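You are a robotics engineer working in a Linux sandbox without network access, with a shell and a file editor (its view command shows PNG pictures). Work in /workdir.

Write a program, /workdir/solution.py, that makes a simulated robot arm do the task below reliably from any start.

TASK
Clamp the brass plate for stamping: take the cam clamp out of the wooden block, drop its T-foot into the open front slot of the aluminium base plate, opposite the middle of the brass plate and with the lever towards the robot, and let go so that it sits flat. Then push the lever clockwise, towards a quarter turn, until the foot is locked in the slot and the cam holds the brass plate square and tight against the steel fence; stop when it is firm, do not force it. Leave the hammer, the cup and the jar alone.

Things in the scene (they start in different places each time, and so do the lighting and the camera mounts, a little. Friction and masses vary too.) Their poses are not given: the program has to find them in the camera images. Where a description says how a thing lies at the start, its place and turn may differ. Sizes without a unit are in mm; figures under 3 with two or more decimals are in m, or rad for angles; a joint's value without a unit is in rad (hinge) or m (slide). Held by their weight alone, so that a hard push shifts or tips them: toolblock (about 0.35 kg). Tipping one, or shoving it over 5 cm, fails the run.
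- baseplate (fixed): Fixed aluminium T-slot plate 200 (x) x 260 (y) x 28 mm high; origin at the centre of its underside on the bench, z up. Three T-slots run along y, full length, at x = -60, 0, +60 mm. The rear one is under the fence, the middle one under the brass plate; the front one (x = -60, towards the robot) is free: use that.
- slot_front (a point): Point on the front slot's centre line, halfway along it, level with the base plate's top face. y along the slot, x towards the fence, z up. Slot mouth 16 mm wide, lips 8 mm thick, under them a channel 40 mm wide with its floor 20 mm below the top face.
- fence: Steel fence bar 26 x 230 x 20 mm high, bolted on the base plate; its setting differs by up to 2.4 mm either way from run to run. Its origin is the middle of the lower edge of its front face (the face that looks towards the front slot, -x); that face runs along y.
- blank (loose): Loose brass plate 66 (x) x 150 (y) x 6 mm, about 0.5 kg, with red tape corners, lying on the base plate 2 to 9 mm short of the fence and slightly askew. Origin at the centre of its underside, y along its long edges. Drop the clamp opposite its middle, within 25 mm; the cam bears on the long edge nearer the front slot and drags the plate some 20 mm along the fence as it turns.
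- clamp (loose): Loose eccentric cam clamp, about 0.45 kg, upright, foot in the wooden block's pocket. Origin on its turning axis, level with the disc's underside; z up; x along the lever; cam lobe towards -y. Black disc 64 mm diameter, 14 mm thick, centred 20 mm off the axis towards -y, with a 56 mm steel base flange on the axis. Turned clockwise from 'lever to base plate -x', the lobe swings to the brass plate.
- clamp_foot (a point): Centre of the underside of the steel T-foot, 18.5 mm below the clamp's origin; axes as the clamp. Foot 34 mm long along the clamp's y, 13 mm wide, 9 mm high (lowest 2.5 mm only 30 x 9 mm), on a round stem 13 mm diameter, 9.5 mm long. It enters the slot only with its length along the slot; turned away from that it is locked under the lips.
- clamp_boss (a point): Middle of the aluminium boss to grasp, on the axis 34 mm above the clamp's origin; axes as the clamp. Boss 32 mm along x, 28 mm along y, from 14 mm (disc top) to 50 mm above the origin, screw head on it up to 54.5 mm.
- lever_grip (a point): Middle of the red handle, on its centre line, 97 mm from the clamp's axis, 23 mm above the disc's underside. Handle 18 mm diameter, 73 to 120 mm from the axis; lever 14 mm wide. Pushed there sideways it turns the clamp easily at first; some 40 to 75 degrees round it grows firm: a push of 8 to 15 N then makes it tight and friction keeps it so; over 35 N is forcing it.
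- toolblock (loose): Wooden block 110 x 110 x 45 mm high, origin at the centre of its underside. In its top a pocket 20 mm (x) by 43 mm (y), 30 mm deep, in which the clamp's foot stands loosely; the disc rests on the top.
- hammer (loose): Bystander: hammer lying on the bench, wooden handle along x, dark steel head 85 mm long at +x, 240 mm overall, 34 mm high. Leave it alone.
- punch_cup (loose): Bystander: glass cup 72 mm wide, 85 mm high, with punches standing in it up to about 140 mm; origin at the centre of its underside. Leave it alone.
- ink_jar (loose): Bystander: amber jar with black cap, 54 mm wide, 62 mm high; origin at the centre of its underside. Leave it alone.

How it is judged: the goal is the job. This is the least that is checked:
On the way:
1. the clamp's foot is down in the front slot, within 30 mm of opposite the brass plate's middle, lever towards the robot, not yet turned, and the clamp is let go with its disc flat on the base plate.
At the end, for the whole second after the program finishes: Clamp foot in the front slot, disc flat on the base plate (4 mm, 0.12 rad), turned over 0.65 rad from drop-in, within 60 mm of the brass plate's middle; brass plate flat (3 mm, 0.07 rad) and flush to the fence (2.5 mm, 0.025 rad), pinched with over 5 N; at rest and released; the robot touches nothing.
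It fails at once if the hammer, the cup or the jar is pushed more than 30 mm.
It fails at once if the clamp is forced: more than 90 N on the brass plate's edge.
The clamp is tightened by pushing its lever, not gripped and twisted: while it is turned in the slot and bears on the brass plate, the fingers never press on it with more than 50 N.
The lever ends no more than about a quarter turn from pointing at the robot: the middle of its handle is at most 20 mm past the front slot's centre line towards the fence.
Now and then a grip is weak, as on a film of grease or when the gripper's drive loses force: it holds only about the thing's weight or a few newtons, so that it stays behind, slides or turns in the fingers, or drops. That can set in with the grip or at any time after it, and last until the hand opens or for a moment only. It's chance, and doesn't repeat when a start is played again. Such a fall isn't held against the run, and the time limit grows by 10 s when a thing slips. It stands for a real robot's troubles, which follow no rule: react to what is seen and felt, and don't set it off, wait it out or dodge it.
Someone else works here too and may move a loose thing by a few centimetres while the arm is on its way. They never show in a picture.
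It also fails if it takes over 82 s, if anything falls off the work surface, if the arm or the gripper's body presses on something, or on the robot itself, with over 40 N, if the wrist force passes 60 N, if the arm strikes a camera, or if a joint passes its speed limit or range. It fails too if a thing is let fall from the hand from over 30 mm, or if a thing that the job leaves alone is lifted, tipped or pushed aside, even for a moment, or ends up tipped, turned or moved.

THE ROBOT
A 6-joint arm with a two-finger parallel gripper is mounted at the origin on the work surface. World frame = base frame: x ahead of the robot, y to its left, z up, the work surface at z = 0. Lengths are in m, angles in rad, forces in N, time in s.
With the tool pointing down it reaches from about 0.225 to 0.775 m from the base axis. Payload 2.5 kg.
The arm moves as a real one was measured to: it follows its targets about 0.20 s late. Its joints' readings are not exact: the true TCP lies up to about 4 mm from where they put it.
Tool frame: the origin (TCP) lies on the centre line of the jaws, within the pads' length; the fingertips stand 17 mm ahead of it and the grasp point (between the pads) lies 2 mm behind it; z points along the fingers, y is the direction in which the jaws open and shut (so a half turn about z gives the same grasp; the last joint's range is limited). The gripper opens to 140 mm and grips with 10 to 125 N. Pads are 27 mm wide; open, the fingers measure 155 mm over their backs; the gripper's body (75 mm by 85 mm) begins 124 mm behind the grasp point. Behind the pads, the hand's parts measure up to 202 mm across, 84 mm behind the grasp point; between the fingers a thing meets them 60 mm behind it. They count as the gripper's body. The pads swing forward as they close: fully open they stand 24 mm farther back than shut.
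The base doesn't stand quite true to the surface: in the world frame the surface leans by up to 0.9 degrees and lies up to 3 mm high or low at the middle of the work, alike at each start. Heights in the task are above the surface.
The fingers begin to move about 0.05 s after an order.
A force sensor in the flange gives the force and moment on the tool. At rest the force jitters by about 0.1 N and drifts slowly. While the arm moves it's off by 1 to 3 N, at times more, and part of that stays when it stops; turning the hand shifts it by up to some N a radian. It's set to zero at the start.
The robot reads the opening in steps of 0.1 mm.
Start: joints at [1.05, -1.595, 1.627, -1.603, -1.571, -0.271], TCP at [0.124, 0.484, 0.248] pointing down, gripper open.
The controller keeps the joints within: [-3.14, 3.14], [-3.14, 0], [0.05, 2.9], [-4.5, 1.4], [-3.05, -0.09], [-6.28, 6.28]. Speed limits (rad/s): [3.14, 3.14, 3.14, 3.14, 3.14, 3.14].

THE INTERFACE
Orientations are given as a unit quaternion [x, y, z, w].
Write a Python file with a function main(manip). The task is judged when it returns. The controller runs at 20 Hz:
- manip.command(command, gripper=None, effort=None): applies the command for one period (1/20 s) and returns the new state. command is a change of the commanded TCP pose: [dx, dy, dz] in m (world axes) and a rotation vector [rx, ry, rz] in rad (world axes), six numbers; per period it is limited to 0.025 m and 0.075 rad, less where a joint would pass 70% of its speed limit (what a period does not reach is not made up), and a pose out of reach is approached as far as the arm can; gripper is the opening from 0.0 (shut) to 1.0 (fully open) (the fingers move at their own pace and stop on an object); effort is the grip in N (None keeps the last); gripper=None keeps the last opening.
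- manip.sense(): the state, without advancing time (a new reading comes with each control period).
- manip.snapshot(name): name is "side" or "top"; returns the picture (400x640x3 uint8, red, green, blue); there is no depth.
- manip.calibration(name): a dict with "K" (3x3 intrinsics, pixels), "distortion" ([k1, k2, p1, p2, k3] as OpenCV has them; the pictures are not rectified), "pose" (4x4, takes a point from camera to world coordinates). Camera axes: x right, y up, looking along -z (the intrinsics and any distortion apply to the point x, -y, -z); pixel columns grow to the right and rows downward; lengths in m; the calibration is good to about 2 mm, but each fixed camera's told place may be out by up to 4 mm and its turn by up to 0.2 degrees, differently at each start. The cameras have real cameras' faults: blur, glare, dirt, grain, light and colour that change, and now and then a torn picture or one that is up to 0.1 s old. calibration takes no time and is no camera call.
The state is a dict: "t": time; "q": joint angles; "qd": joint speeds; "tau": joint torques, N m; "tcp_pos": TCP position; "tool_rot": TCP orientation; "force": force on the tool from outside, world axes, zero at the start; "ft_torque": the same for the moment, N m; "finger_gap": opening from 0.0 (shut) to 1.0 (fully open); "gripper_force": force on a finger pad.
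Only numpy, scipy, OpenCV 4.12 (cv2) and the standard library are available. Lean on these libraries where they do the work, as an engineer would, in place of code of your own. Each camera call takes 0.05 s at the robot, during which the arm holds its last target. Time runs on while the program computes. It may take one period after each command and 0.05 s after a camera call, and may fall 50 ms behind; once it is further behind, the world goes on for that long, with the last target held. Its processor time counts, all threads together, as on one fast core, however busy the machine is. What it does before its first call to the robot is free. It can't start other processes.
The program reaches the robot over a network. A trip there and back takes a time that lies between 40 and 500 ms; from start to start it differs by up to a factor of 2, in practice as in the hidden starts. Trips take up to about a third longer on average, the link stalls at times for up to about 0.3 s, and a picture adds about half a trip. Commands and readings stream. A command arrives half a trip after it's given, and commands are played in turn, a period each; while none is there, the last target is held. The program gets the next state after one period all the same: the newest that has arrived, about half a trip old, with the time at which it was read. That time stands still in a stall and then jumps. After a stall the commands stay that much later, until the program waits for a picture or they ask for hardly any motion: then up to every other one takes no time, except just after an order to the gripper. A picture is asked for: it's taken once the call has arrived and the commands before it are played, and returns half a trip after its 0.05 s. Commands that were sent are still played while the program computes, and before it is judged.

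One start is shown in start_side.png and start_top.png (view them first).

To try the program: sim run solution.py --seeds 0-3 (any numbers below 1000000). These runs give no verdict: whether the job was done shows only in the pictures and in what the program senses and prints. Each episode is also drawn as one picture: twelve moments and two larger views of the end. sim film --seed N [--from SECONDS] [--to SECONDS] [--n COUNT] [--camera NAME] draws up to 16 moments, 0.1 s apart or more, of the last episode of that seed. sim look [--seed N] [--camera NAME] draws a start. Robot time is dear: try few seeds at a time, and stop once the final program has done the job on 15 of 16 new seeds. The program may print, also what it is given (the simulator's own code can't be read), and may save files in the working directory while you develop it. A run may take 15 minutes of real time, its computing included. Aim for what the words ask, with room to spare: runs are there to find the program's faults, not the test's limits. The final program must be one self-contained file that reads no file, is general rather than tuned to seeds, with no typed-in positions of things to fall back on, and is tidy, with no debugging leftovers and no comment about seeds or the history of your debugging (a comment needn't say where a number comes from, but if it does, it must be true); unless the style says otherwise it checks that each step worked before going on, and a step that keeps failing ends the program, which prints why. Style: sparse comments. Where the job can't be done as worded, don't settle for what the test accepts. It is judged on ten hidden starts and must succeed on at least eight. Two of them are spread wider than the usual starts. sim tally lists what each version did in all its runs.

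```bash
cd /workdir; ls -la; sim --help; nproc; python3 -c "import cv2,scipy;print(cv2.__version__,scipy.__version__)"
```

View /workdir/start_side.png

View /workdir/start_top.png

```text
total 576
drwxr-xr-x  3 agent agent   4096 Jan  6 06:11 .
drwxr-xr-x 23 root  root    4096 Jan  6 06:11 ..
drwxr-xr-x  2 agent agent   4096 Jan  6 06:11 pics
-rw-r--r--  1 agent agent 280535 Jan  1  1970 start_side.png
-rw-r--r--  1 agent agent 293494 Jan  1  1970 start_top.png
usage: sim [-h] {run,look,film,tally} ...

positional arguments:
  {run,look,film,tally}

options:
  -h, --help            show this help message and exit
4
4.12.0 1.16.1
```

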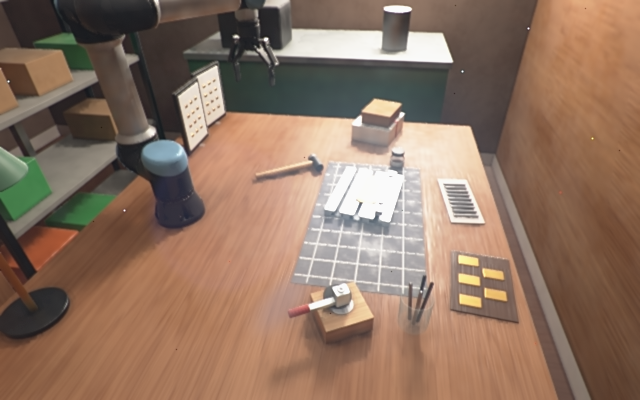

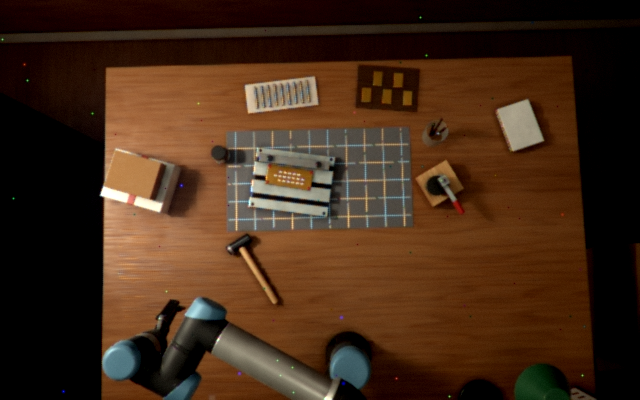

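```bash
cd /workdir; ls pics; for c in run look film tally; do sim $c --help; done
cat > cap.py <<'E'
import numpy as np, cv2, pickle, time, os
def main(manip):
    s=manip.sense(); print(s)
    d={'cal':{n:manip.calibration(n) for n in('side','top')},'s':s}
    print(d['cal'])
    for n in ('side','top'):
        d[n]=[]
        for i in range(4):
            d[n].append(manip.snapshot(n)); print(manip.sense()['t'])
    k=0
    while os.path.exists(f'/workdir/data/c{k}.pkl'):k+=1
    pickle.dump(d,open(f'/workdir/data/c{k}.pkl','wb')); print(k)
E
mkdir -p data; time sim run cap.py --seeds 0-0
```

```text
usage: sim run [-h] [--seeds SEEDS] [--film] program

positional arguments:
  program

options:
  -h, --help     show this help message and exit
  --seeds SEEDS
  --film
usage: sim look [-h] [--seed SEED] [--camera CAMERA]

options:
  -h, --help       show this help message and exit
  --seed SEED
  --camera CAMERA
usage: sim film [-h] [--seed SEED] [--from START] [--to STOP] [--n N]
                [--camera CAMERA]

options:
  -h, --help       show this help message and exit
  --seed SEED
  --from START
  --to STOP
  --n N
  --camera CAMERA
usage: sim tally [-h] [program]

positional arguments:
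  program

options:
  -h, --help  show this help message and exit
seed 0: ran (3.13 s)
  peaks (forces smoothed over 0.04 s; joint_speed as a share of its limit): {'wrist_N': 0.03, 'joint_speed': 0.0}
  printed:
    {'t': 0.0, 'q': array([ 1.0497  , -1.5945  ,  1.6272  , -1.6035  , -1.5708  , -0.271308]), 'qd': array([ 0.0009769 , -0.00039871, -0.00226497, -0.00089225, -0.00215903,
           -0.0001778 ]), 'tau': array([-6.01433168e-02, -2.25305563e+01, -2.37076850e+01, -2.66433909e+00,
           -7.09098617e-03,  9.28877853e-03]), 'tcp_pos': array([0.12360087, 0.4844907 , 0.24819886]), 'tool_rot': array([7.89683120e-01, 6.13514930e-01, 2.39614023e-06, 1.00236215e-06]), 'force': array([0., 0., 0.]), 'ft_torque': array([-7.17702453e-05, -1.00983028e-03,  6.10856838e-04]), 'gripper_force': 0.0, 'finger_gap': 1.0004285714285712}
    {'side': {'K': array([[390.29,   0.  , 325.39],
           [  0.  , 389.74, 200.27],
           [  0.  ,   0.  ,   1.  ]]), 'distortion': array([-0.05142,  0.05872, -0.00047,  0.00085, -0.01933]), 'pose': array([[ 0.98579856, -0.09744118,  0.1367714 ,  0.63369109],
           [ 0.16778104,  0.53694592, -0.82676394, -0.91260844],
           [ 0.00712201,  0.83797035,  0.54566929,  0.69906412],
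           [ 0.        ,  0.        ,  0.        ,  1.        ]])}, 'top': {'K': array([[504.22222222,   0.        , 333.5       ],
           [  0.        , 504.22222222, 211.38888889],
           [  0.        ,   0.        ,   1.        ]]), 'distortion': array([-0.0024,  0.    ,  0.    ,  0.    ,  0.    ]), 'pose': array([[-0.00592387,  0.99391861, -0.10995778,  0.30072583],
           [-0.99996926, -0.00645263, -0.00445348,  0.01927152],
           [-0.00513591,  0.10992802,  0.99392628,  1.65425757],
           [ 0.        ,  0.        ,  0.        ,  1.        ]])}}
    0.1667
    0.375
    0.625
    0.8333
    1.075
    1.275
    1.525
    1.7667
    0
1 run

real	0m12.023s
user	0m0.045s
sys	0m0.004s
```

```bash
cd /workdir; sim run cap.py --seeds 1-11 | grep -E "^seed|^    [0-9]+$|^    [01]\.[0-9]+$" | tr '\n' ' '; ls pics data; sim look --seed 1; sim look --seed 1 --camera foo
```

```text
seed 1: ran (3.59 s)     0.2083     0.4417     0.7917     1.0917     1.3583     1.6417     1.95     4 seed 2: ran (3.38 s)     0.2417     0.4917     0.775     1.0167     1.2667     1.5     1.7417     3 seed 3: ran (3.73 s)     0.225     0.5     0.8333     1.1333     1.4167     1.725     2 seed 4: ran (3.25 s)     0.1917     0.4333     0.65     0.8583     1.1083     1.4083     1.6333     1.8583     1 seed 5: ran (3.03 s)     0.1167     0.5     0.6833     0.8583     1.075     1.275     1.5     1.675     6 seed 6: ran (3.1 s)     0.1583     0.3833     0.575     0.7833     0.95     1.3417     1.5417     1.75     5 seed 7: ran (3.02 s)     0.15     0.375     0.6083     0.8167     1.025     1.225     1.4583     1.675     7 seed 8: ran (3.9 s)     0.25     0.55     0.9     1.1833     1.4833     1.7833     8 seed 9: ran (3.27 s, 0.09 s of it while the program computed)     0.175     0.4083     0.625     0.8667     1.1083     1.35     1.5917     1.8167     9 seed 10: ran (3.31 s)     0.175     0.4     0.6583     0.8833     1.225     1.4583     1.6833     1.95     10 seed 11: ran (3.73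 s)     0.225     0.5417     0.8417     1.0917     1.425     1.7333     11 data:
c0.pkl
c1.pkl
c10.pkl
c11.pkl
c2.pkl
c3.pkl
c4.pkl
c5.pkl
c6.pkl
c7.pkl
c8.pkl
c9.pkl

pics:
picture: /workdir/pics/look_1.png
refused: cameras: side, top
```

```bash
cd /workdir; cat > mont.py <<'E'
import pickle,numpy as np,cv2
for n in('top','side'):
    ims=[pickle.load(open(f'data/c{k}.pkl','rb'))[n][0][...,::-1] for k in range(12)]
    cv2.imwrite(f'm_{n}.png',np.vstack([np.hstack(ims[i:i+3]) for i in range(0,12,3)]))
for k in range(12):
    d=pickle.load(open(f'data/c{k}.pkl','rb'));print(k,[ (np.round(d['cal'][n]['pose'][:3,3],3),np.round(d['cal'][n]['K'][0],1)) for n in('top','side')])
E
python3 mont.py
```

View /workdir/m_top.png

View /workdir/m_side.png

View /workdir/pics/look_1.png

```text
0 [(array([0.301, 0.019, 1.654]), array([504.2,   0. , 333.5])), (array([ 0.634, -0.913,  0.699]), array([390.3,   0. , 325.4]))]
1 [(array([0.286, 0.016, 1.681]), array([504.2,   0. , 333.5])), (array([ 0.649, -0.925,  0.728]), array([390.3,   0. , 325.4]))]
2 [(array([0.309, 0.03 , 1.681]), array([504.2,   0. , 333.5])), (array([ 0.613, -0.891,  0.699]), array([390.3,   0. , 325.4]))]
3 [(array([0.295, 0.047, 1.68 ]), array([504.2,   0. , 333.5])), (array([ 0.629, -0.896,  0.735]), array([390.3,   0. , 325.4]))]
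4 [(array([0.286, 0.029, 1.677]), array([504.2,   0. , 333.5])), (array([ 0.633, -0.898,  0.713]), array([390.3,   0. , 325.4]))]
5 [(array([0.323, 0.015, 1.669]), array([504.2,   0. , 333.5])), (array([ 0.635, -0.914,  0.711]), array([390.3,   0. , 325.4]))]
6 [(array([0.295, 0.041, 1.668]), array([504.2,   0. , 333.5])), (array([ 0.617, -0.901,  0.718]), array([390.3,   0. , 325.4]))]
7 [(array([0.283, 0.021, 1.66 ]), array([504.2,   0. , 333.5])), (array([ 0.616, -0.918,  0.718]), array([390.3,   0. , 325.4]))]
8 [(array([0.317, 0.039, 1.671]), array([504.2,   0. , 333.5])), (array([ 0.649, -0.91 ,  0.736]), array([390.3,   0. , 325.4]))]
9 [(array([0.294, 0.028, 1.681]), array([504.2,   0. , 333.5])), (array([ 0.647, -0.897,  0.722]), array([390.3,   0. , 325.4]))]
10 [(array([0.321, 0.021, 1.687]), array([504.2,   0. , 333.5])), (array([ 0.651, -0.896,  0.737]), array([390.3,   0. , 325.4]))]
11 [(array([0.293, 0.021, 1.687]), array([504.2,   0. , 333.5])), (array([ 0.64 , -0.915,  0.739]), array([390.3,   0. , 325.4]))]
```

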